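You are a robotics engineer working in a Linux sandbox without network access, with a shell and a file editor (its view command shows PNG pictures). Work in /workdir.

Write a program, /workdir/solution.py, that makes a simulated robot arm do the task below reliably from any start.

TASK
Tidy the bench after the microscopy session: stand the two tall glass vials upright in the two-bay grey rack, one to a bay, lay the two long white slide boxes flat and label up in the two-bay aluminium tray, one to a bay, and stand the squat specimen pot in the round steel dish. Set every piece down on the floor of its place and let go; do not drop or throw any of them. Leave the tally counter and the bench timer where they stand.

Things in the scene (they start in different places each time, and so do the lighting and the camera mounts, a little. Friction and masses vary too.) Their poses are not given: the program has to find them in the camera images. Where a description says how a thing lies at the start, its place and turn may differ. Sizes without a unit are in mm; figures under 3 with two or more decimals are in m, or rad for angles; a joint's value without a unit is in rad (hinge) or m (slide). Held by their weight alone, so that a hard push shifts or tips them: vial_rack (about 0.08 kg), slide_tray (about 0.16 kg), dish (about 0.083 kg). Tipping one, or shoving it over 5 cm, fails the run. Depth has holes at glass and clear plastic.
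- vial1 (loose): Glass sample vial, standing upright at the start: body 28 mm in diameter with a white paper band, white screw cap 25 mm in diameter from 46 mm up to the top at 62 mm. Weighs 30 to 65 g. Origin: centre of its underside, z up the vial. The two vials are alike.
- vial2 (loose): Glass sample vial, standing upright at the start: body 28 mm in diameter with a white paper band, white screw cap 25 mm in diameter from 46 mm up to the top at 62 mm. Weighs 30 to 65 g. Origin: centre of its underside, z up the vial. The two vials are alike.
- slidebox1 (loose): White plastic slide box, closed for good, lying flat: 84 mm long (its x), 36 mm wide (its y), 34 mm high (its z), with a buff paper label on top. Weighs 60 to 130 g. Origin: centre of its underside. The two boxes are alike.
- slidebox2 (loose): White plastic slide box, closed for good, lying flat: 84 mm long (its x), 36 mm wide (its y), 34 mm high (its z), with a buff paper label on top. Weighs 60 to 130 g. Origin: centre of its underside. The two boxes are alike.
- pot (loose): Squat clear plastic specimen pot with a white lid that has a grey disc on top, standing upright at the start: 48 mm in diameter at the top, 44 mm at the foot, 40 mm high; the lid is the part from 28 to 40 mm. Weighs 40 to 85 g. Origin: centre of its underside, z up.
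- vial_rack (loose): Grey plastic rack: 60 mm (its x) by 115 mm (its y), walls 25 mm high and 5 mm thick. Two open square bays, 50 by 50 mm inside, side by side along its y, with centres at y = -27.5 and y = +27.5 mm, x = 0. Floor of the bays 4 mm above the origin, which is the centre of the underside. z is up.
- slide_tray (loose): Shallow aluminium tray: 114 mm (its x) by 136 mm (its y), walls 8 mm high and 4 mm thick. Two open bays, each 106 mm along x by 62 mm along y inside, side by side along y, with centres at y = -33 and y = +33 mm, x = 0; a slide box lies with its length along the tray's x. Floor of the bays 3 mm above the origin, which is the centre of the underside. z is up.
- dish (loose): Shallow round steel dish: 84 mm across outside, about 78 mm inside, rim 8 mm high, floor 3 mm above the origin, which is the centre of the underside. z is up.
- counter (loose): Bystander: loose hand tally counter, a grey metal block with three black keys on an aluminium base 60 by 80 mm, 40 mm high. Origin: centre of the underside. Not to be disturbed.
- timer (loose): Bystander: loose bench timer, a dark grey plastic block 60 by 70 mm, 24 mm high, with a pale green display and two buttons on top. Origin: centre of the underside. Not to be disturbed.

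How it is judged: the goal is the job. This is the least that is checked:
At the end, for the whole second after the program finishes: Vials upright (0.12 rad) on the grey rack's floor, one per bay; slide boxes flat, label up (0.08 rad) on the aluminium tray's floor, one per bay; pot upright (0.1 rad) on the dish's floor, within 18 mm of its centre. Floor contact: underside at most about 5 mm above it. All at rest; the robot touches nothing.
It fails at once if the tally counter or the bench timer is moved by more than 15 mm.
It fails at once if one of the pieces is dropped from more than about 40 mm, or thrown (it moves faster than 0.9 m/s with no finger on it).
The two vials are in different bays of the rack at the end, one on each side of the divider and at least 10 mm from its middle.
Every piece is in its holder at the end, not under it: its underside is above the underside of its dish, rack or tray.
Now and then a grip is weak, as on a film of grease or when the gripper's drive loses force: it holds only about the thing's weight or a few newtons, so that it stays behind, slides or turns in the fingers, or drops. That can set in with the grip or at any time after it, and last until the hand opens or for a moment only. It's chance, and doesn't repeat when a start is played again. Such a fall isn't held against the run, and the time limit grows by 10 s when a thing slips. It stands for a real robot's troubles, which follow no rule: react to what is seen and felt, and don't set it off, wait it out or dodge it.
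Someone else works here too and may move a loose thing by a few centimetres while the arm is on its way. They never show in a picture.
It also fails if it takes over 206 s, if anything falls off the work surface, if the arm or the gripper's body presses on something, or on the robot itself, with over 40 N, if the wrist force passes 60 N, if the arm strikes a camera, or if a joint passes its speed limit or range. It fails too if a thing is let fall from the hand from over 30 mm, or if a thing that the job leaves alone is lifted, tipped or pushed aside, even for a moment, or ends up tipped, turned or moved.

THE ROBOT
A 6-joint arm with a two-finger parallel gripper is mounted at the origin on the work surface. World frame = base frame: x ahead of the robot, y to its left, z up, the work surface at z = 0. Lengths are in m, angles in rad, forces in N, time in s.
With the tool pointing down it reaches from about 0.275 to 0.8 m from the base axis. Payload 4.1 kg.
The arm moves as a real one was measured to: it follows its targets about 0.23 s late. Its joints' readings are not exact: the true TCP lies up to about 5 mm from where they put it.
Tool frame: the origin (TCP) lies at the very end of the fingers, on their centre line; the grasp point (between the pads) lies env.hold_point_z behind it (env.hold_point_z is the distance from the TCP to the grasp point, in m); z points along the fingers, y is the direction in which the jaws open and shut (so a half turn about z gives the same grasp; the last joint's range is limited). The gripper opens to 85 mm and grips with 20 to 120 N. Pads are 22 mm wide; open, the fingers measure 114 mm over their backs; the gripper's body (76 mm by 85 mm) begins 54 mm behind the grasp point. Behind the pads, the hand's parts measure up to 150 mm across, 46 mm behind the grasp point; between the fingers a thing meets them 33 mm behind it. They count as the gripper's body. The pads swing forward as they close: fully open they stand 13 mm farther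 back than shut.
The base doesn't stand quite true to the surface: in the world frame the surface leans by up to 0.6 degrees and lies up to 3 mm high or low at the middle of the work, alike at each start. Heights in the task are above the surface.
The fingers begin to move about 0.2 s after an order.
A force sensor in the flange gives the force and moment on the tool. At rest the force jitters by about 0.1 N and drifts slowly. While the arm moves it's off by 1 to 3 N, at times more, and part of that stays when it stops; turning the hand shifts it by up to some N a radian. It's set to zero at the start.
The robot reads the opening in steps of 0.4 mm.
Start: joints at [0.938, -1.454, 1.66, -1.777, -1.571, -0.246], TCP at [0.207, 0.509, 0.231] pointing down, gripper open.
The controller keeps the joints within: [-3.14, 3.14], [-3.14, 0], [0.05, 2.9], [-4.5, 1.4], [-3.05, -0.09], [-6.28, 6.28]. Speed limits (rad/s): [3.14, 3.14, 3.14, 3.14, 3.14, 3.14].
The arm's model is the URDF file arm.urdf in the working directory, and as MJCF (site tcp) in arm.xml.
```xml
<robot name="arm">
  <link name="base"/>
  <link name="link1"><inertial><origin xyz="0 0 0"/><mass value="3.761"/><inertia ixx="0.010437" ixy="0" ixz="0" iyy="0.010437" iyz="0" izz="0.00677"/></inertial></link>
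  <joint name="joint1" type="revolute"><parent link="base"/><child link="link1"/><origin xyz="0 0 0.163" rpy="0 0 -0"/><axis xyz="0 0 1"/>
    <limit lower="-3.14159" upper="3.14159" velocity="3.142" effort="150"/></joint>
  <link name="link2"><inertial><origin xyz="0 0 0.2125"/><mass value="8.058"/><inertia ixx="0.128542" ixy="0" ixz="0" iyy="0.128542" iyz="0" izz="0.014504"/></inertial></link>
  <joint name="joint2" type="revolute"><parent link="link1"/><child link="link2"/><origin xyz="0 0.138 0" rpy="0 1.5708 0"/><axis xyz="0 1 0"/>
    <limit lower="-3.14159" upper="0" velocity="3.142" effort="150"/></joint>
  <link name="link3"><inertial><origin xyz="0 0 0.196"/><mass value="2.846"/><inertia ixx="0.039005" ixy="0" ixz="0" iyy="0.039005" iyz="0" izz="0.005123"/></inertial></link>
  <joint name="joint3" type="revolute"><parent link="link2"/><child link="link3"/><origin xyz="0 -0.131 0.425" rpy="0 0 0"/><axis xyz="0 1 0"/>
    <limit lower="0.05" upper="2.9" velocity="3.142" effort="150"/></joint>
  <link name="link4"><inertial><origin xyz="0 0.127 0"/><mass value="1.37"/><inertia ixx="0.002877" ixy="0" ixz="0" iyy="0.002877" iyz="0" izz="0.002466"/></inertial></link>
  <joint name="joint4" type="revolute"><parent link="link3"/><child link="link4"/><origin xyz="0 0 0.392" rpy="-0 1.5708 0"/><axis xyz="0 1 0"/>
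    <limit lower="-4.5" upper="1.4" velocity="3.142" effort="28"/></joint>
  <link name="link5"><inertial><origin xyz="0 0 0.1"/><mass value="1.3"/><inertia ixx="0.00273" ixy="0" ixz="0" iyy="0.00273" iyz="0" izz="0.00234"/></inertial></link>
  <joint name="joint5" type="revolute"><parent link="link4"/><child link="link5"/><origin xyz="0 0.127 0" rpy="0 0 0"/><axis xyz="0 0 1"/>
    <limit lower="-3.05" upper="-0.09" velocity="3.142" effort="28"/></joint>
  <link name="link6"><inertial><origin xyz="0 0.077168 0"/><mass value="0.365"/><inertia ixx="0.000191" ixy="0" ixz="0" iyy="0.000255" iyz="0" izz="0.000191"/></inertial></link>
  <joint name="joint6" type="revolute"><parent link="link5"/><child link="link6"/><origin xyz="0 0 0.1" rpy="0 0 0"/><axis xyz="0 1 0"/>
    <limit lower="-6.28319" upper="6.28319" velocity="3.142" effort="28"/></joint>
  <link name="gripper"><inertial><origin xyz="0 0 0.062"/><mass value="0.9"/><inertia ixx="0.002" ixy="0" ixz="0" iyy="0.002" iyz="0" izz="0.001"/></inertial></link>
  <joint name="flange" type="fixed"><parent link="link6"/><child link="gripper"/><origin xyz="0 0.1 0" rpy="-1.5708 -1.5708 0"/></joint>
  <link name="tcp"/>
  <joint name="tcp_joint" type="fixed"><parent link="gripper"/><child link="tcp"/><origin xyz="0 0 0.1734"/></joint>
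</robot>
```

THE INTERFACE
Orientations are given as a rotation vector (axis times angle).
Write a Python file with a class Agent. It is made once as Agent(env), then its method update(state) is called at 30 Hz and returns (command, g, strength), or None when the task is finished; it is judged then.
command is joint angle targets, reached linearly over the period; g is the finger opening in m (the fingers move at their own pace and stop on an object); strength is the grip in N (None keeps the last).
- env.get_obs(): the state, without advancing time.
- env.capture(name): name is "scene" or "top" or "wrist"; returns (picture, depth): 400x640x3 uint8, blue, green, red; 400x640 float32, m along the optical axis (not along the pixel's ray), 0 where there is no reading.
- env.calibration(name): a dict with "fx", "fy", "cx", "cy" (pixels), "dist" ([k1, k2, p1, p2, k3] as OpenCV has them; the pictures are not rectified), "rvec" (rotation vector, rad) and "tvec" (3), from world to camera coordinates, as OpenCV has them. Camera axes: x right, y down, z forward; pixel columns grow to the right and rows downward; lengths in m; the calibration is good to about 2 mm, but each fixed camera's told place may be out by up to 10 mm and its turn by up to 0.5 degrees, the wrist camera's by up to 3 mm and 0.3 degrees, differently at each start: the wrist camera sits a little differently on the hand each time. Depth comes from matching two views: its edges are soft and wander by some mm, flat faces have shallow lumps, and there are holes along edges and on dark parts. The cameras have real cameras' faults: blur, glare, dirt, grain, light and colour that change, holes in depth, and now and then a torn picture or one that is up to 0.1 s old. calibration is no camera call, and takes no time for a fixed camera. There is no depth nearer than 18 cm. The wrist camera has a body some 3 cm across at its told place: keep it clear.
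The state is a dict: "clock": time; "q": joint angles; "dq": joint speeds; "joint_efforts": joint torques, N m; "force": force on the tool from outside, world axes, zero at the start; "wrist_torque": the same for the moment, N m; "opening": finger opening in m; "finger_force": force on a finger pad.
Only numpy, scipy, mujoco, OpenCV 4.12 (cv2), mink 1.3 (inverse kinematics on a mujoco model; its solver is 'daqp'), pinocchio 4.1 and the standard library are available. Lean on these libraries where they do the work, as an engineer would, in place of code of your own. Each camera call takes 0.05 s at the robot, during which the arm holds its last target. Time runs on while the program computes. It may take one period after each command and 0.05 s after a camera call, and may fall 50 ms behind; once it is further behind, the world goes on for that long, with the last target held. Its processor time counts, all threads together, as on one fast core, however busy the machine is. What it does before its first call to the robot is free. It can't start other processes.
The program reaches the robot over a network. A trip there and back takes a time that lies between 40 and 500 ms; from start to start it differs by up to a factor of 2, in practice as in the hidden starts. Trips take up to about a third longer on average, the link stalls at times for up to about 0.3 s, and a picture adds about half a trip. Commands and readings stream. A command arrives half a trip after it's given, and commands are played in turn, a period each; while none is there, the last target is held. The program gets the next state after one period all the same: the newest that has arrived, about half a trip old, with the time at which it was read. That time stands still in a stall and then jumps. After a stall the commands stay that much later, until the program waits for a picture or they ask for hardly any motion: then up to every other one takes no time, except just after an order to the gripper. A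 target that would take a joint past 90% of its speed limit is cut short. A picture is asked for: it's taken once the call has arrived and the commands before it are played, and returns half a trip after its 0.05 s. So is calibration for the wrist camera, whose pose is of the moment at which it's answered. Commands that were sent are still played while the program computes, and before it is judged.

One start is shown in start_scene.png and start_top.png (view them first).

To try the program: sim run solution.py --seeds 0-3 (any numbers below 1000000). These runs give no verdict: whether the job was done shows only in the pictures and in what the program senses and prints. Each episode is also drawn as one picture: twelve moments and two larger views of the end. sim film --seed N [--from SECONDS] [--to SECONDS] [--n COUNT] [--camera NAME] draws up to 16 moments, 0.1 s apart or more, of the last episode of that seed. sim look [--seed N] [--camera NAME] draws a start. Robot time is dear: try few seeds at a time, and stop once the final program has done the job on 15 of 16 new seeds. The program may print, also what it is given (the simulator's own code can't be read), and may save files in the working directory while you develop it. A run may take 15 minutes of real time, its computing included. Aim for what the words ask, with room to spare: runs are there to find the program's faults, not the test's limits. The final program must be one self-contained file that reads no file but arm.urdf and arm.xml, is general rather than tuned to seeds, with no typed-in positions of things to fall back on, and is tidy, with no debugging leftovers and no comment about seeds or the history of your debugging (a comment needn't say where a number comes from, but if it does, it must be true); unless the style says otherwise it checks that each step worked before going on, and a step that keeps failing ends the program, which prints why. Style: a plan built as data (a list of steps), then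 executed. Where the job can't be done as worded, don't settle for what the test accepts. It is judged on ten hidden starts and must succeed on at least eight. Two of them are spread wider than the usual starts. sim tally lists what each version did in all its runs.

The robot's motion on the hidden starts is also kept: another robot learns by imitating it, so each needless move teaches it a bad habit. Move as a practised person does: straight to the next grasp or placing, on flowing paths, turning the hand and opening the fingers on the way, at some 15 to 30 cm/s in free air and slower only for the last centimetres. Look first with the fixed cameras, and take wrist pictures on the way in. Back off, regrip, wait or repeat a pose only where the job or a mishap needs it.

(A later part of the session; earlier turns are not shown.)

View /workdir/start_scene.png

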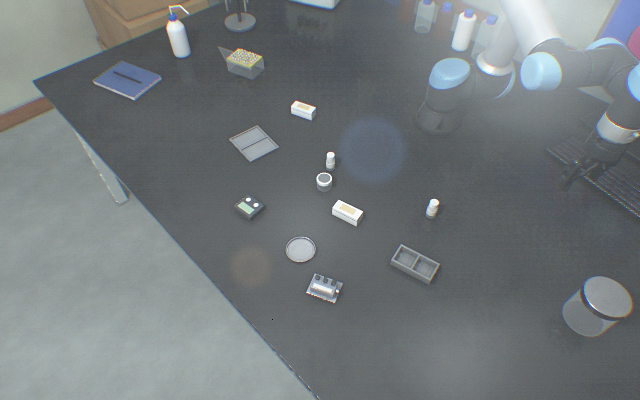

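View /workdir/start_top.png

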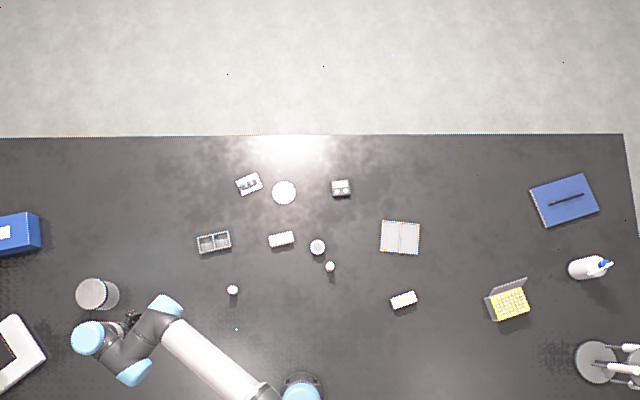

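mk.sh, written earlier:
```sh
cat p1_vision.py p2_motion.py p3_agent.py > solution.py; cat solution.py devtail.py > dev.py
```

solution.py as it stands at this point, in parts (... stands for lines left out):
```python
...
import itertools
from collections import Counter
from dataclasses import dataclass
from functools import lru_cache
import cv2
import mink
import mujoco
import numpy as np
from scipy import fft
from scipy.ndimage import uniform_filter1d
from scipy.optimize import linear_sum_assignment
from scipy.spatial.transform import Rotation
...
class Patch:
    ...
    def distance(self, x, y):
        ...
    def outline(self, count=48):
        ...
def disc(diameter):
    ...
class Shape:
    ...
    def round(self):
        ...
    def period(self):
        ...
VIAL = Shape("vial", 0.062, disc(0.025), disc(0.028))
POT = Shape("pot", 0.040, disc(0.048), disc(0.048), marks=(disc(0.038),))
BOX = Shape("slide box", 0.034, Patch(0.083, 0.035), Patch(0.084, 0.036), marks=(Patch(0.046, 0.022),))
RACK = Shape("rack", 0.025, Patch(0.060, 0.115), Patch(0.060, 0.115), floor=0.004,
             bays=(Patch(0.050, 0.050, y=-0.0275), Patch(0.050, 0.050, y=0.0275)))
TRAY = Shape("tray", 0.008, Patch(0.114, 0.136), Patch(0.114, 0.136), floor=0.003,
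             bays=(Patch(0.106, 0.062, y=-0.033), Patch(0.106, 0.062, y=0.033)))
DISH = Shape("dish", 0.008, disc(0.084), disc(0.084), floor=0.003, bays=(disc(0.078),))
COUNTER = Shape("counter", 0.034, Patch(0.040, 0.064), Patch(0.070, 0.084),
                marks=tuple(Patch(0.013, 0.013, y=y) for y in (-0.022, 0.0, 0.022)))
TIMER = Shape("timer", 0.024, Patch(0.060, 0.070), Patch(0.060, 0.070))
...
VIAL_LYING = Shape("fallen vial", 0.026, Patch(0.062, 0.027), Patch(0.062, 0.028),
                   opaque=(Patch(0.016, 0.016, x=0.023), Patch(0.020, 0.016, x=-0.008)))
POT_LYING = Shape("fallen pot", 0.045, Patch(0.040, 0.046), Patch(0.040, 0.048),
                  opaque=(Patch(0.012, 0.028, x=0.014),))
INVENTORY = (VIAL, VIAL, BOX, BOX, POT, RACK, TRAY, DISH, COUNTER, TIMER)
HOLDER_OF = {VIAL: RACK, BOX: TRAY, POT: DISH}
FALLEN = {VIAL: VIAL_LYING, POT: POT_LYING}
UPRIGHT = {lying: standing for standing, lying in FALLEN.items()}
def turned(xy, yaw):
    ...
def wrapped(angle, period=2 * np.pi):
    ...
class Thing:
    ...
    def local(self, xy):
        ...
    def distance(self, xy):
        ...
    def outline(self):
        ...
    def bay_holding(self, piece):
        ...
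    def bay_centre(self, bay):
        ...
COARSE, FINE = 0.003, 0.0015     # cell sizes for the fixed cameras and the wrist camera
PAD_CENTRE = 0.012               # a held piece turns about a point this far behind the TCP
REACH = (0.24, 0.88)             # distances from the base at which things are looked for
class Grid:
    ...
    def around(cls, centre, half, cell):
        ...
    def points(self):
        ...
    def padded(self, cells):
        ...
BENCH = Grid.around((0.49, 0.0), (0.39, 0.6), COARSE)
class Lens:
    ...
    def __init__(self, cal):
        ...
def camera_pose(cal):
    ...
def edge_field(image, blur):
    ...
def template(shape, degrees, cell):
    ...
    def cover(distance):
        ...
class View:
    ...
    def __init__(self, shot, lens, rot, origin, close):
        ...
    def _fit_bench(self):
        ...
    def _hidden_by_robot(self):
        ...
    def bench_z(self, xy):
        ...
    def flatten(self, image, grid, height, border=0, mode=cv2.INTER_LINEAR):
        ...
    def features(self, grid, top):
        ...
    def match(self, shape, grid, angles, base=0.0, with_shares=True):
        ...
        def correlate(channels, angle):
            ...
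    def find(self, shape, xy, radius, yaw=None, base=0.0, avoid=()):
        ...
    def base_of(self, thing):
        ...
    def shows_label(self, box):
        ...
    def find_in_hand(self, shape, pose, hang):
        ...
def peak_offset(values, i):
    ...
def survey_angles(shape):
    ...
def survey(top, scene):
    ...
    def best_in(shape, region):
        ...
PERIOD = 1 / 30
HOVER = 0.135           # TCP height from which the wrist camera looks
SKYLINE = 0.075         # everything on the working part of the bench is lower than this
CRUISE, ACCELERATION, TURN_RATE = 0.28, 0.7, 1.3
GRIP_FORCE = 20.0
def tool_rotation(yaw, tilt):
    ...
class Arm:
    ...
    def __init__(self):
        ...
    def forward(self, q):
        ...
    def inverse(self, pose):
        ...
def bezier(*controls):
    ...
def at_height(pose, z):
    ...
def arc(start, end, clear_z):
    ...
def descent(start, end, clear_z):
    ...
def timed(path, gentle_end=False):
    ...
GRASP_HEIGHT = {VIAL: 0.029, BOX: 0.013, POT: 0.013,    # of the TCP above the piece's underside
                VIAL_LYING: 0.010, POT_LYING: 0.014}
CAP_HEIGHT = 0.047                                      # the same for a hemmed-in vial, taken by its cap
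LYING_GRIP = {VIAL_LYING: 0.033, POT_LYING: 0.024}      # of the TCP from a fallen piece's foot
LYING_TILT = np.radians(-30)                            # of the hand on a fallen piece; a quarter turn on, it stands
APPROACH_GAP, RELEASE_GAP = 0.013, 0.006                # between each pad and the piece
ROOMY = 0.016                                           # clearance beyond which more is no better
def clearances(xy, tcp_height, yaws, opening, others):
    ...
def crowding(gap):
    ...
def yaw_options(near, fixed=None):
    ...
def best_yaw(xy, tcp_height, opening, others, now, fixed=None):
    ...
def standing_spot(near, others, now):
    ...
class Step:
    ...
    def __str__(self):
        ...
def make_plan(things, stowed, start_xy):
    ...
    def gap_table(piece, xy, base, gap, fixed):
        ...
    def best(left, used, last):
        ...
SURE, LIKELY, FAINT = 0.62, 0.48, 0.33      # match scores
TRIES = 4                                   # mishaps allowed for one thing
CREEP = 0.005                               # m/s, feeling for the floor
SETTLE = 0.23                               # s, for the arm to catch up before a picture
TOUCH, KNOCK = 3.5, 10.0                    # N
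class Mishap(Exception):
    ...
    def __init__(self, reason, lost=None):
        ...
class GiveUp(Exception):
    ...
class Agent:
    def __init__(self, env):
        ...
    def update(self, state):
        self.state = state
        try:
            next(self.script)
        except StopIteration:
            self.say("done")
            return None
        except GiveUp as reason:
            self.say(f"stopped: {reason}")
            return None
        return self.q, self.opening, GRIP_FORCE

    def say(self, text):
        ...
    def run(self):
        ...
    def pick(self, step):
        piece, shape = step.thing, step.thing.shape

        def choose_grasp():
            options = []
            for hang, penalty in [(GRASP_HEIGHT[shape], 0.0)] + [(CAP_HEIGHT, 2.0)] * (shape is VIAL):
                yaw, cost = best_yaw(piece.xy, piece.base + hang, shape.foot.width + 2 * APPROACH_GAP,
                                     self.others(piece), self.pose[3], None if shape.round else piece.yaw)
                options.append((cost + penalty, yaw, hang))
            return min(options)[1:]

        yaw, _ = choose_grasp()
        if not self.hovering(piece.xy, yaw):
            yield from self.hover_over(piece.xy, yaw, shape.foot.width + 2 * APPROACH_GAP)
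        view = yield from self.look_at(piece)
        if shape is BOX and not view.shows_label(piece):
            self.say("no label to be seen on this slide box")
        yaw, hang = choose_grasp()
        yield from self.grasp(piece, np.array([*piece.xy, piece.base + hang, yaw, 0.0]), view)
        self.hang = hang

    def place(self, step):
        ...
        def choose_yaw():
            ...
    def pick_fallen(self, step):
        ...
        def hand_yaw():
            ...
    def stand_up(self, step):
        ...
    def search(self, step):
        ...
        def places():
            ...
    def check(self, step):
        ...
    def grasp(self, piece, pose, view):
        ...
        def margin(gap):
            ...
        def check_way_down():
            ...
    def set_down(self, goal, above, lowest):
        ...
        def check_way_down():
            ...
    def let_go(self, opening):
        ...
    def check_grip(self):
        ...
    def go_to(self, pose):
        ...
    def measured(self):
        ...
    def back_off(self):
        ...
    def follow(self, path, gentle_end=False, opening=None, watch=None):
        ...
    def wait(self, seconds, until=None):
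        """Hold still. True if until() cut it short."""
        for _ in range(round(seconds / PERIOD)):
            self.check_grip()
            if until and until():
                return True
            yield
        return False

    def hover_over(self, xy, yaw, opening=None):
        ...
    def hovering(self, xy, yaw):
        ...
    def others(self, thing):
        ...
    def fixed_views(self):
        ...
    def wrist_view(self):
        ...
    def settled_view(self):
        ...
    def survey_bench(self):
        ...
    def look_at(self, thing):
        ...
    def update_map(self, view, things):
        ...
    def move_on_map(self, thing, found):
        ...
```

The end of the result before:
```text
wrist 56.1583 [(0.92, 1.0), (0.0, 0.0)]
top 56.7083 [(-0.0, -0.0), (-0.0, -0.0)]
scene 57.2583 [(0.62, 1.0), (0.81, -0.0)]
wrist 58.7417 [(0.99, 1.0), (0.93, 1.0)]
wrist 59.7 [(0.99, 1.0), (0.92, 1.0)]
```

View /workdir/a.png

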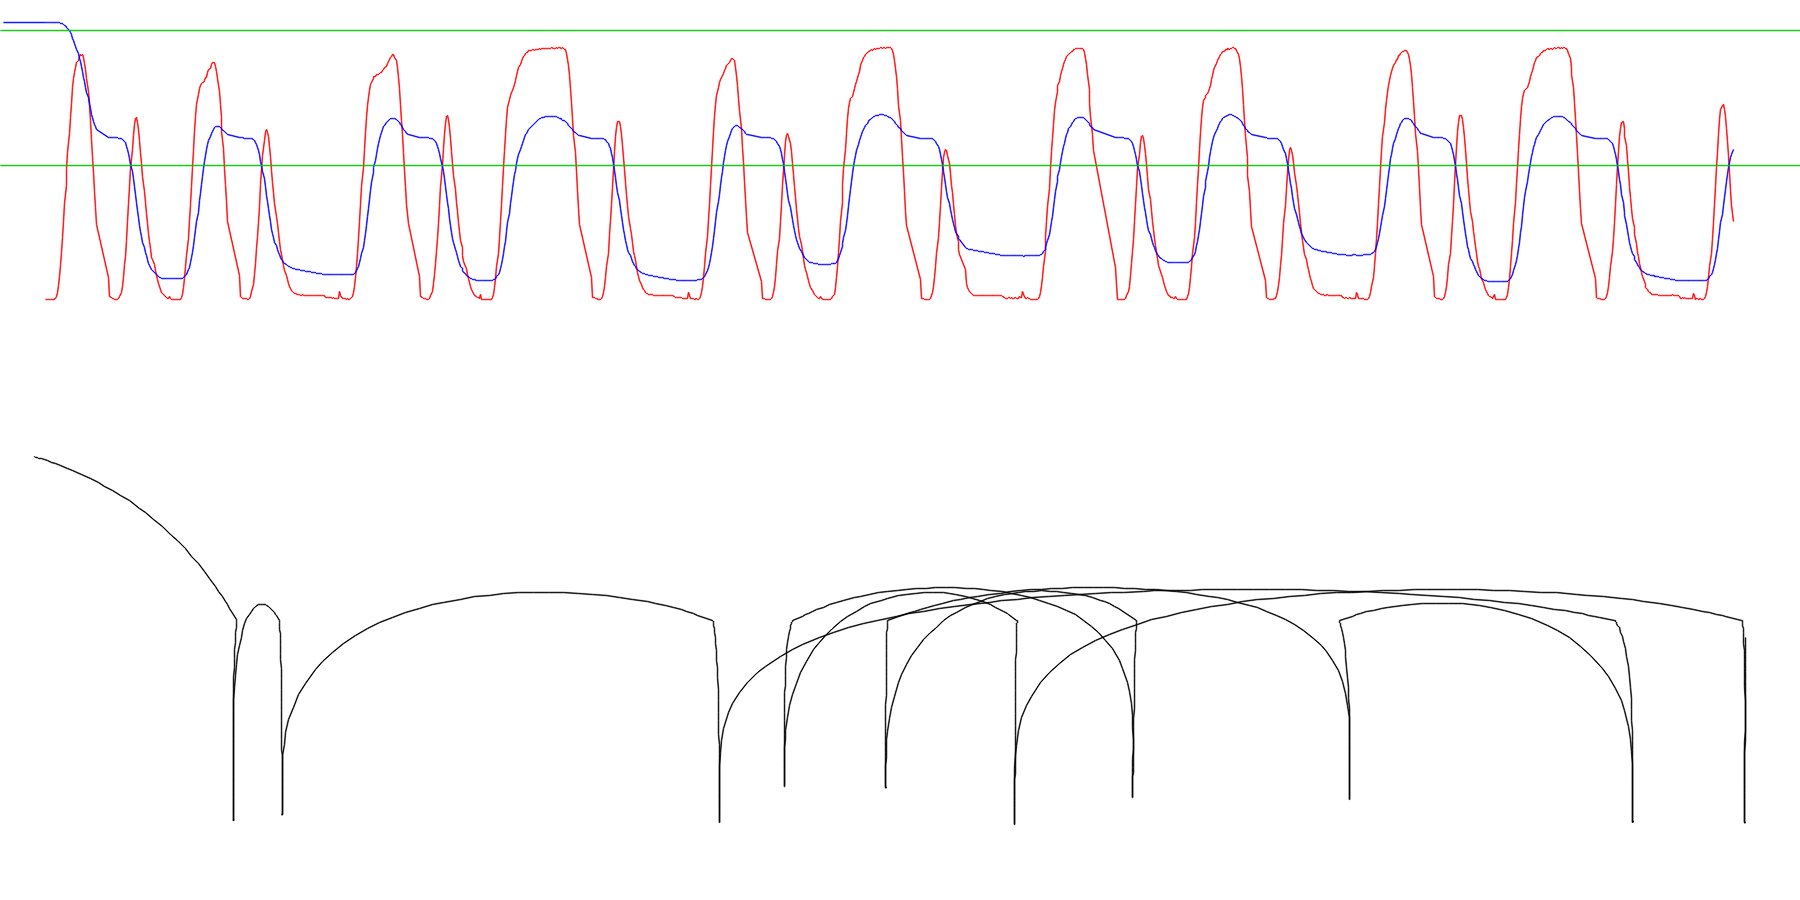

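```bash
cd /workdir; cp p3_agent.py p3_debug.py; python - <<'E'
import re
s=open('p3_agent.py').read()
s=re.sub(r'^ *self\.say\(f"  .*\n','',s,flags=re.M)
s=s.replace('''        if shape is BOX and not view.shows_label(piece):
            self.say("no label to be seen on this slide box")
''','')
s=s.replace('self.say("done")','self.say("done: every piece was seen in its holder")')
s=s.replace('''        """Hold still. True if until() cut it short."""''','''        """Hold still for so long, or until until() holds. Returns whether it did."""''')
open('p3_agent.py','w').write(s)
E
sh mk.sh; awk 'length>120{print FILENAME": "FNR": "length}' solution.py; wc -l solution.py; sed -n '/^# -* planning/,$p' solution.py
```

```text
solution.py: 498: 126
1062 solution.py
# ---------------------------------------------------------------- planning

GRASP_HEIGHT = {VIAL: 0.029, BOX: 0.013, POT: 0.013,    # of the TCP above the piece's underside
                VIAL_LYING: 0.010, POT_LYING: 0.014}
CAP_HEIGHT = 0.047                                      # the same for a hemmed-in vial, taken by its cap
LYING_GRIP = {VIAL_LYING: 0.033, POT_LYING: 0.024}      # of the TCP from a fallen piece's foot
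LYING_TILT = np.radians(-30)                            # of the hand on a fallen piece; a quarter turn on, it stands
APPROACH_GAP, RELEASE_GAP = 0.013, 0.006                # between each pad and the piece
ROOMY = 0.016                                           # clearance beyond which more is no better


def clearances(xy, tcp_height, yaws, opening, others):
    """Gap between the lowered hand and each other thing: one row per thing, one column per yaw."""
    tiers = ((-0.003, Patch(0.026, opening + 0.030)),   # height above the TCP at which each part begins
             (0.032, Patch(0.040, opening + 0.066)),
             (0.058, Patch(0.085, 0.150)))
    cos, sin = np.cos(yaws)[:, None], np.sin(yaws)[:, None]
    gaps = np.full((len(others) + 1, len(yaws)), 0.1)
    for row, other in zip(gaps, others):
        if np.linalg.norm(other.xy - xy) < 0.2:
            dx, dy = (other.outline() - xy).T
            for level, part in tiers:
                if other.base + other.shape.top > tcp_height + level:
                    np.minimum(row, part.distance(dx * cos + dy * sin, dy * cos - dx * sin).min(axis=1), out=row)
    return gaps


def crowding(gap):
    """The cost of a clearance, in seconds of travel that are worth spending to avoid it."""
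    return 8 * (np.maximum(ROOMY - gap, 0) / ROOMY) ** 2


def yaw_options(near, fixed=None):
    """Hand yaws around near: all of them, or the ones that line up with fixed."""
    if fixed is None:
        return near + np.radians(np.arange(-90, 91, 5))
    return near + wrapped(fixed - near, np.pi) + np.array([0, -np.pi, np.pi])


def best_yaw(xy, tcp_height, opening, others, now, fixed=None):
    """The yaw that best combines room for the fingers with little turning, and its cost."""
    yaws = yaw_options(now, fixed)
    cost = crowding(clearances(xy, tcp_height, yaws, opening, others).min(axis=0)) + np.abs(yaws - now)
    cost += 10 * (np.abs(yaws - np.arctan2(xy[1], xy[0])) > 4.5)    # keeps the last joint within its range
    return yaws[cost.argmin()], cost.min()


def standing_spot(near, others, now):
    """A free place and yaw at which the hand, tilted across the arm, can stand a fallen piece up."""
    spots = Grid.around(near, 0.24, 0.03).points().reshape(-1, 2)
    radius = np.linalg.norm(spots, axis=1)
    room = Patch(0.24, 0.14, x=-0.06)
    points = np.vstack([np.vstack([t.outline(), t.xy]) for t in others])
    options = []
    for xy in spots[(radius > 0.31) & (radius < 0.68) & (spots[:, 0] > 0.25) & (np.abs(spots[:, 1]) < 0.4)]:
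        for yaw in np.arctan2(xy[1], xy[0]) + np.array([-np.pi / 2, np.pi / 2]):
            gap = room.distance(*turned(points - xy, -yaw).T).min()
            options.append((10 * crowding(gap) + np.linalg.norm(xy - near) / CRUISE + abs(yaw - now), *xy, yaw))
    _, x, y, yaw = min(options)
    return np.array([x, y]), yaw


@dataclass(frozen=True)
class Step:
    action: str
    thing: Thing = None
    holder: Thing = None
    bay: int = 0

    def __str__(self):
        return f"{self.action}: {self.thing.shape.name}" if self.thing else self.action


def make_plan(things, stowed, start_xy):
    """Steps for the pieces not yet stowed, in the order with the least travel and crowding.

    A fallen piece is stood up first; the rest is planned after that.
    """
    for thing in things:
        if thing.shape in UPRIGHT:
            return [Step("pick_fallen", thing), Step("stand_up", thing)]
    pieces = [t for t in things if t.shape in HOLDER_OF and t not in stowed]
    fixtures = [t for t in things if t not in pieces]
    holders = {t.shape: t for t in things if t.shape.bays}
    taken = set(stowed.values())
    slots = {p: [(holders[HOLDER_OF[p.shape]], bay) for bay in range(len(HOLDER_OF[p.shape].bays))
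                 if (holders[HOLDER_OF[p.shape]], bay) not in taken] for p in pieces}

    def gap_table(piece, xy, base, gap, fixed):
        args = (xy, base + GRASP_HEIGHT[piece.shape], yaw_options(0.0, None if piece.shape.round else fixed),
                piece.shape.foot.width + 2 * gap)
        return np.minimum(clearances(*args, pieces), clearances(*args, fixtures).min(axis=0))

    tables = {(p, None): gap_table(p, p.xy, 0.0, APPROACH_GAP, p.yaw) for p in pieces}
    tables.update({(p, (h, bay)): gap_table(p, h.bay_centre(bay), h.shape.floor, RELEASE_GAP, h.yaw)
                   for p in pieces for h, bay in slots[p]})
    centres = {slot: slot[0].bay_centre(slot[1]) for p in pieces for slot in slots[p]}

    @lru_cache(maxsize=None)
    def best(left, used, last):
        options = [(0.0, ())] if not left else []
        here = start_xy if last is None else centres[last]
        for piece in left:
            rest = tuple(p for p in left if p is not piece)
            rows = [pieces.index(p) for p in rest] + [-1]
            for slot in (s for s in slots[piece] if s not in used):
                travel = np.linalg.norm(piece.xy - here) + np.linalg.norm(centres[slot] - piece.xy)
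                cost = travel / CRUISE + sum(crowding(tables[piece, at][rows].min(axis=0).max()) for at in (None, slot))
                later, steps = best(rest, used | {slot}, slot)
                options.append((cost + later, (Step("pick", piece), Step("place", piece, *slot), *steps)))
        return min(options, key=lambda option: option[0])

    return [*best(tuple(pieces), frozenset(), None)[1], Step("check")]


# ---------------------------------------------------------------- doing

SURE, LIKELY, FAINT = 0.62, 0.48, 0.33      # match scores
TRIES = 4                                   # mishaps allowed for one thing
CREEP = 0.005                               # m/s, feeling for the floor
SETTLE = 0.23                               # s, for the arm to catch up before a picture
TOUCH, KNOCK = 3.5, 10.0                    # N


class Mishap(Exception):
    """A step did not work. lost is the thing that has to be found again, if any."""

    def __init__(self, reason, lost=None):
        super().__init__(reason)
        self.lost = lost


class GiveUp(Exception):
    """The job cannot be finished."""


class Agent:
    def __init__(self, env):
        self.env = env
        self.arm = Arm()
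        for shape in set(INVENTORY):
            for degrees in survey_angles(shape):
                template(shape, degrees, COARSE)
            for degrees in range(0, shape.period, 4):
                template(shape, degrees, FINE)

        self.state = env.get_obs()
        self.q = np.array(self.state["q"])
        self.arm.target.update(self.q)
        rot, position = self.arm.forward(self.q)
        self.pose = np.array([*position, np.arctan2(rot[1, 0], rot[0, 0]), 0.0])
        self.opening = 0.085

        self.cals = {name: env.calibration(name) for name in ("top", "scene", "wrist")}
        self.lenses = {name: Lens(cal) for name, cal in self.cals.items()}
        camera_rot, camera_origin = camera_pose(self.cals["wrist"])
        self.mount = rot.T @ camera_rot, rot.T @ (camera_origin - position)

        self.things = []
        self.rough = {}         # thing -> its surveyed place, until the wrist camera has seen it
        self.survey_errors = []
        self.stowed = {}        # piece -> (holder, bay)
        self.confirmed = set()  # stowed pieces that have been seen in their bays
        self.mishaps = Counter()
        self.last_view = None
        self.moved = True       # since last_view was taken
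        self.held = None
        self.hang = 0.0         # how far the held piece's underside is below the TCP
        self.faltered = False   # the grip was felt to go slack since the held piece was last seen
        self.script = self.run()

    def update(self, state):
        self.state = state
        try:
            next(self.script)
        except StopIteration:
            self.say("done: every piece was seen in its holder")
            return None
        except GiveUp as reason:
            self.say(f"stopped: {reason}")
            return None
        return self.q, self.opening, GRIP_FORCE

    def say(self, text):
        print(f"{self.state['clock']:6.1f} s  {text}")

    def run(self):
        """Survey, plan, and carry the steps out; after a mishap, mend the plan."""
        self.survey_bench()
        plan = []
        while True:
            plan = plan or make_plan(self.things, self.stowed, self.pose[:2])
            step = plan.pop(0)
            self.say(step)
            try:
                yield from getattr(self, step.action)(step)
            except Mishap as mishap:
                self.say(f"mishap: {mishap}")
                culprit = mishap.lost or step.thing
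                self.mishaps[culprit] += 1
                if self.mishaps[culprit] > TRIES:
                    raise GiveUp(f"'{step}' keeps failing: {mishap}") from None
                plan = [step, *plan] if self.held else []
                if mishap.lost:
                    plan.insert(0, Step("search", mishap.lost))
            else:
                if step.action == "check":
                    return

    # ---- steps

    def pick(self, step):
        piece, shape = step.thing, step.thing.shape

        def choose_grasp():
            options = []
            for hang, penalty in [(GRASP_HEIGHT[shape], 0.0)] + [(CAP_HEIGHT, 2.0)] * (shape is VIAL):
                yaw, cost = best_yaw(piece.xy, piece.base + hang, shape.foot.width + 2 * APPROACH_GAP,
                                     self.others(piece), self.pose[3], None if shape.round else piece.yaw)
                options.append((cost + penalty, yaw, hang))
            return min(options)[1:]

        yaw, _ = choose_grasp()
        if not self.hovering(piece.xy, yaw):
            yield from self.hover_over(piece.xy, yaw, shape.foot.width + 2 * APPROACH_GAP)
        view = yield from self.look_at(piece)
        yaw, hang = choose_grasp()
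        yield from self.grasp(piece, np.array([*piece.xy, piece.base + hang, yaw, 0.0]), view)
        self.hang = hang

    def place(self, step):
        piece, shape, holder = step.thing, step.thing.shape, step.holder

        def choose_yaw():
            return best_yaw(holder.bay_centre(step.bay), holder.shape.floor + self.hang,
                            shape.foot.width + 2 * RELEASE_GAP, self.others(piece), self.pose[3],
                            None if shape.round else holder.yaw)[0]

        yield from self.hover_over(holder.bay_centre(step.bay), choose_yaw())
        view = yield from self.look_at(holder)
        xy, yaw = holder.bay_centre(step.bay), choose_yaw()

        # If the piece has slid or turned in the fingers, the hand makes up for it.
        ahead, up, lean = view.find_in_hand(shape, self.pose, self.hang)
        shifted = (ahead, up, lean) != (0.0, -self.hang, 0.0)
        if shifted:
            self.say(f"the {shape.name} has slid {1000 * (-up - self.hang):.0f} mm and turned {lean:.2f} rad")
        above = 0.011 if self.faltered else 0.007 if shifted else 0.0045
        self.faltered = False
        ahead, _, up = Rotation.from_euler("y", -lean).apply([ahead, 0, up])
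        floor_z = view.bench_z(xy) + holder.shape.floor
        goal = np.array([*(xy - turned([ahead, 0], yaw)), floor_z - up, yaw, lean])
        yield from self.set_down(goal, above, lowest=min(goal[2], floor_z + self.hang) - 0.006)
        piece.xy, piece.yaw, piece.base = xy, yaw, holder.shape.floor
        self.stowed[piece] = (holder, step.bay)

    def pick_fallen(self, step):
        piece, shape = step.thing, step.thing.shape

        def hand_yaw():
            azimuth = np.arctan2(piece.xy[1], piece.xy[0])
            return azimuth + wrapped(piece.yaw - azimuth)

        yield from self.hover_over(piece.xy, hand_yaw(), shape.foot.width + 2 * APPROACH_GAP)
        view = yield from self.look_at(piece)
        xy = piece.xy + turned([LYING_GRIP[shape] - shape.foot.length / 2, 0], piece.yaw)
        if not 0.2 < np.linalg.norm(xy + turned([0.137, 0], piece.yaw)) < 0.86:
            raise GiveUp(f"the {shape.name} lies where the tilted hand cannot reach it")
        yield from self.grasp(piece, np.array([*xy, piece.base + GRASP_HEIGHT[shape], hand_yaw(), LYING_TILT]), view)
        self.hang = LYING_GRIP[shape]

    def stand_up(self, step):
        piece, shape = step.thing, step.thing.shape
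        xy, yaw = standing_spot(piece.xy, self.others(piece), self.pose[3])
        above = np.array([*xy, SKYLINE + self.hang + 0.01, yaw, LYING_TILT + np.pi / 2])
        yield from self.follow(arc(self.pose, above, SKYLINE + 0.015))
        yield from self.wait(SETTLE)
        self.faltered = False
        goal = at_height(above, self.last_view.bench_z(xy) + self.hang)
        yield from self.set_down(goal, above=0.008, lowest=goal[2] - 0.008)
        piece.shape, piece.base = UPRIGHT[shape], 0.0
        piece.xy = xy - turned([shape.foot.width / 2 - GRASP_HEIGHT[shape], 0], yaw)

    def search(self, step):
        """Find a lost thing: with the wrist camera where it was last, else where the fixed cameras suggest."""
        thing = step.thing
        self.stowed.pop(thing, None)
        self.confirmed.discard(thing)
        standing = UPRIGHT.get(thing.shape, thing.shape)
        postures = [standing, *([FALLEN[standing]] if standing in FALLEN else [])]
        others = [t for t in self.others(thing) if t is not self.held]
        avoid = [t for t in others if not t.shape.bays]
        bases = (0.0, RACK.top) if standing in HOLDER_OF else (0.0,)
        turn = wrapped(thing.yaw - self.pose[3], np.pi) if standing is BOX else 0.0

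        def places():
            yield thing.xy
            guesses = [view.find(shape, BENCH.points().mean(axis=(0, 1)), 0.55, avoid=others)[0]
                       for view in self.fixed_views() for shape in postures]
            yield from (t.xy for t in sorted(guesses, key=lambda t: -t.score)
                        if t.score > FAINT and REACH[0] < np.linalg.norm(t.xy) < REACH[1] - 0.08)

        for xy in places():
            yield from self.hover_over(xy, self.pose[3] + turn, None if self.held else 0.085)
            turn = 0.0
            view = yield from self.settled_view()
            self.update_map(view, [t for t in others if t.shape.bays])
            sightings = [view.find(shape, xy, 0.11, base=base, avoid=avoid) for shape in postures for base in bases]
            found, share = max(sightings, key=lambda sighting: sighting[0].score * min(sighting[1], 0.6))
            if found.score > SURE and share > 0.3:
                break
        else:
            raise GiveUp(f"the {standing.name} cannot be found in a posture that can be handled")
        thing.shape = found.shape
        self.move_on_map(thing, found)
        if standing in HOLDER_OF:
            thing.base = view.base_of(found)
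            if standing is BOX and not view.shows_label(thing):
                raise GiveUp("a slide box has rolled over, and cannot be turned label up")
            holder = next(t for t in others if t.shape is HOLDER_OF[standing])
            bay = holder.bay_holding(thing)
            if bay is not None and (holder, bay) not in self.stowed.values():
                self.stowed[thing] = (holder, bay)
                self.confirmed.add(thing)

    def check(self, step):
        """Draw the hand away, and see every piece standing in its holder."""
        if not self.hovering(self.pose[:2], self.pose[3]):
            yield from self.hover_over(self.pose[:2], self.pose[3], 0.085)
        close_up = yield from self.settled_view()
        for view in itertools.chain([close_up], self.fixed_views()):
            for piece, (holder, bay) in self.stowed.items():
                found, share = view.find(piece.shape, piece.xy, 0.03, piece.yaw, piece.base)
                if found.score > LIKELY and share > 0.7 and (not view.close or holder.bay_holding(found) == bay):
                    self.confirmed.add(piece)
                elif view.close and found.score > SURE and share > 0.9:
                    raise Mishap(f"the {piece.shape.name} is not in its bay", lost=piece)
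            if self.confirmed.issuperset(self.stowed):
                return
        piece = next(p for p in self.stowed if p not in self.confirmed)
        raise Mishap(f"the {piece.shape.name} cannot be seen in its holder", lost=piece)

    # ---- handling

    def grasp(self, piece, pose, view):
        """From the hover, go down round the piece and close on it. pose gives its height above the bench."""
        width, others = piece.shape.foot.width, self.others(piece)

        def margin(gap):
            return min(gap, clearances(pose[:2], pose[2], pose[3:4], width + 2 * gap, others).min() + gap / 10)

        gap = max(np.linspace(0.004, APPROACH_GAP, 10), key=margin)
        if margin(gap) < (0.001 if self.mishaps[piece] else 0.006):
            raise Mishap(f"there is little room for the fingers beside the {piece.shape.name}")
        self.opening = spread = width + 2 * gap
        goal = at_height(pose, view.bench_z(pose[:2]) + pose[2])
        rest = self.state["force"].copy()

        def check_way_down():
            if np.linalg.norm(self.state["force"] - rest) > 1.5 * KNOCK:
                self.back_off()
                raise Mishap("the fingers met something on the way down", lost=piece)

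        yield from self.follow(descent(self.pose, goal, SKYLINE), gentle_end=True, watch=check_way_down)
        self.opening = 0.0
        yield from self.wait(2.0, until=lambda: self.state["finger_force"] > 0.5 * GRIP_FORCE
                             or self.state["opening"] < width - 0.007)
        if abs(self.state["opening"] - width) > 0.005:
            yield from self.let_go(max(spread, self.state["opening"] + 2 * RELEASE_GAP))
            raise Mishap(f"the fingers did not close on the {piece.shape.name}", lost=piece)
        self.held, self.faltered = piece, False

    def set_down(self, goal, above, lowest):
        """Lower the held piece to just above goal, creep on until it is felt to stand, and let go."""
        rest = free = self.state["force"][2]

        def check_way_down():
            if self.state["force"][2] - rest > KNOCK:
                self.back_off()
                raise Mishap(f"the {self.held.shape.name} met something above its place")
            if self.faltered and self.state["finger_force"] > 0.8 * GRIP_FORCE:
                self.back_off()
                raise Mishap(f"the {self.held.shape.name} may have slid in the fingers")

        path = descent(self.pose, at_height(goal, goal[2] + above), SKYLINE + self.hang)
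        yield from self.follow(path, gentle_end=True, watch=check_way_down)
        while self.measured()[2] > lowest + 0.001:
            if self.measured()[2] > goal[2] + above + 0.003:
                check_way_down()
                free += 0.3 * (self.state["force"][2] - free)
            elif self.state["force"][2] - free > TOUCH:
                break
            self.check_grip()
            self.go_to(at_height(self.pose, max(self.pose[2] - CREEP * PERIOD, lowest)))
            yield
        self.go_to(at_height(self.pose, self.measured()[2]))
        yield from self.let_go(self.held.shape.foot.width + 2 * RELEASE_GAP)

    def let_go(self, opening):
        self.held, self.hang, self.opening = None, 0.0, min(opening, 0.085)
        if not (yield from self.wait(3.0, until=lambda: self.state["opening"] > self.opening - 0.009)):
            raise GiveUp("the fingers do not open")

    def check_grip(self):
        piece = self.held
        if piece and self.state["finger_force"] < 0.5 * GRIP_FORCE:
            self.faltered = True
        if piece and self.state["opening"] < piece.shape.foot.width - 0.008:
            rot, position = self.arm.forward(self.state["q"])
            piece.xy, piece.yaw = position[:2], np.arctan2(rot[1, 0], rot[0, 0])
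            self.held, self.hang = None, 0.0
            raise Mishap(f"the {piece.shape.name} slipped out of the fingers", lost=piece)

    # ---- motion

    def go_to(self, pose):
        self.pose, self.moved = np.array(pose), True
        self.q = self.arm.inverse(self.pose)

    def measured(self):
        return self.arm.forward(self.state["q"])[1]

    def back_off(self):
        """Take back at once, by up to 15 mm, the part of a descent that the arm has yet to make."""
        self.go_to(at_height(self.pose, min(self.measured()[2] + 0.002, self.pose[2] + 0.015)))

    def follow(self, path, gentle_end=False, opening=None, watch=None):
        """Stream a path, calling watch() on the way; the fingers go to opening once above everything."""
        for pose in timed(path, gentle_end):
            self.check_grip()
            if watch:
                watch()
            if opening is not None and pose[2] > SKYLINE:
                self.opening = opening
            self.go_to(pose)
            yield

    def wait(self, seconds, until=None):
        """Hold still for so long, or until until() holds. Returns whether it did."""
        for _ in range(round(seconds / PERIOD)):
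            self.check_grip()
            if until and until():
                return True
            yield
        return False

    def hover_over(self, xy, yaw, opening=None):
        end = np.array([*xy, HOVER, yaw, 0.0])
        yield from self.follow(arc(self.pose, end, SKYLINE + self.hang), opening=opening)

    def hovering(self, xy, yaw):
        return np.linalg.norm(self.pose[:3] - [*xy, HOVER]) < 0.025 and abs(self.pose[3] - yaw) < 0.3

    # ---- looking

    def others(self, thing):
        return [t for t in self.things if t is not thing]

    def fixed_views(self):
        for name in ("top", "scene"):
            yield View(self.env.capture(name), self.lenses[name], *camera_pose(self.cals[name]), close=False)

    def wrist_view(self):
        """A wrist picture, taken again if the arm had not yet settled on its target."""
        for _ in range(3):
            shot = self.env.capture("wrist")
            self.state = self.env.get_obs()
            self.check_grip()
            rot, position = self.arm.forward(self.state["q"])
            if np.linalg.norm(position - self.pose[:3]) < 0.0014:
                break
        camera = rot @ self.mount[0], position + rot @ self.mount[1]
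        self.last_view, self.moved = View(shot, self.lenses["wrist"], *camera, close=True), False
        return self.last_view

    def settled_view(self):
        """The wrist view from here; a new picture only if the arm has moved since the last."""
        if self.moved:
            yield from self.wait(SETTLE)
            self.wrist_view()
        return self.last_view

    def survey_bench(self):
        for _ in range(3):
            self.things = survey(*self.fixed_views())
            faintest = min(self.things, key=lambda t: t.score)
            if faintest.score > FAINT:
                break
            self.say(f"the {faintest.shape.name} is hard to make out")
        self.rough = {t: t.xy.copy() for t in self.things}

    def look_at(self, thing):
        """Take a wrist picture, and update thing and its neighbours from it."""
        view = yield from self.settled_view()
        twins = [t for t in self.others(thing) if t.shape is thing.shape]
        for attempt, needed in enumerate((SURE, SURE, LIKELY)):
            if attempt:
                view = self.wrist_view()
            found, share = view.find(thing.shape, thing.xy, 0.07, thing.yaw, thing.base, twins)
            if found.score > needed and share > 0.25:
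                self.move_on_map(thing, found)
                self.update_map(view, [t for t in self.others(thing) if t is not self.held])
                return view
            yield
        raise Mishap(f"the {thing.shape.name} is not where it was", lost=thing)

    def update_map(self, view, things):
        """Refresh those things that are in clear sight, holders first."""
        for thing in sorted(things, key=lambda t: not t.shape.bays):
            if np.linalg.norm(thing.xy - self.pose[:2]) < 0.25:
                twins = [t for t in self.others(thing) if t.shape is thing.shape and t is not self.held]
                found, share = view.find(thing.shape, thing.xy, 0.05, thing.yaw, thing.base, twins)
                if found.score > SURE and share > 0.6:
                    self.move_on_map(thing, found)
                    if thing in self.stowed and self.stowed[thing][0].bay_holding(thing) == self.stowed[thing][1]:
                        self.confirmed.add(thing)

    def move_on_map(self, thing, found):
        """Take over a wrist sighting. A holder's contents go with it, and the survey's error is learnt from it."""
        for piece, (holder, _) in self.stowed.items():
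            if holder is thing:
                piece.xy = piece.xy + found.xy - thing.xy
        thing.xy = found.xy
        thing.yaw += wrapped(found.yaw - thing.yaw, np.radians(thing.shape.period))
        if thing in self.rough:
            self.survey_errors.append(found.xy - self.rough.pop(thing))
            error = np.median([*self.survey_errors, np.zeros(2)], axis=0)
            for unseen, xy in self.rough.items():
                unseen.xy = xy + error
```

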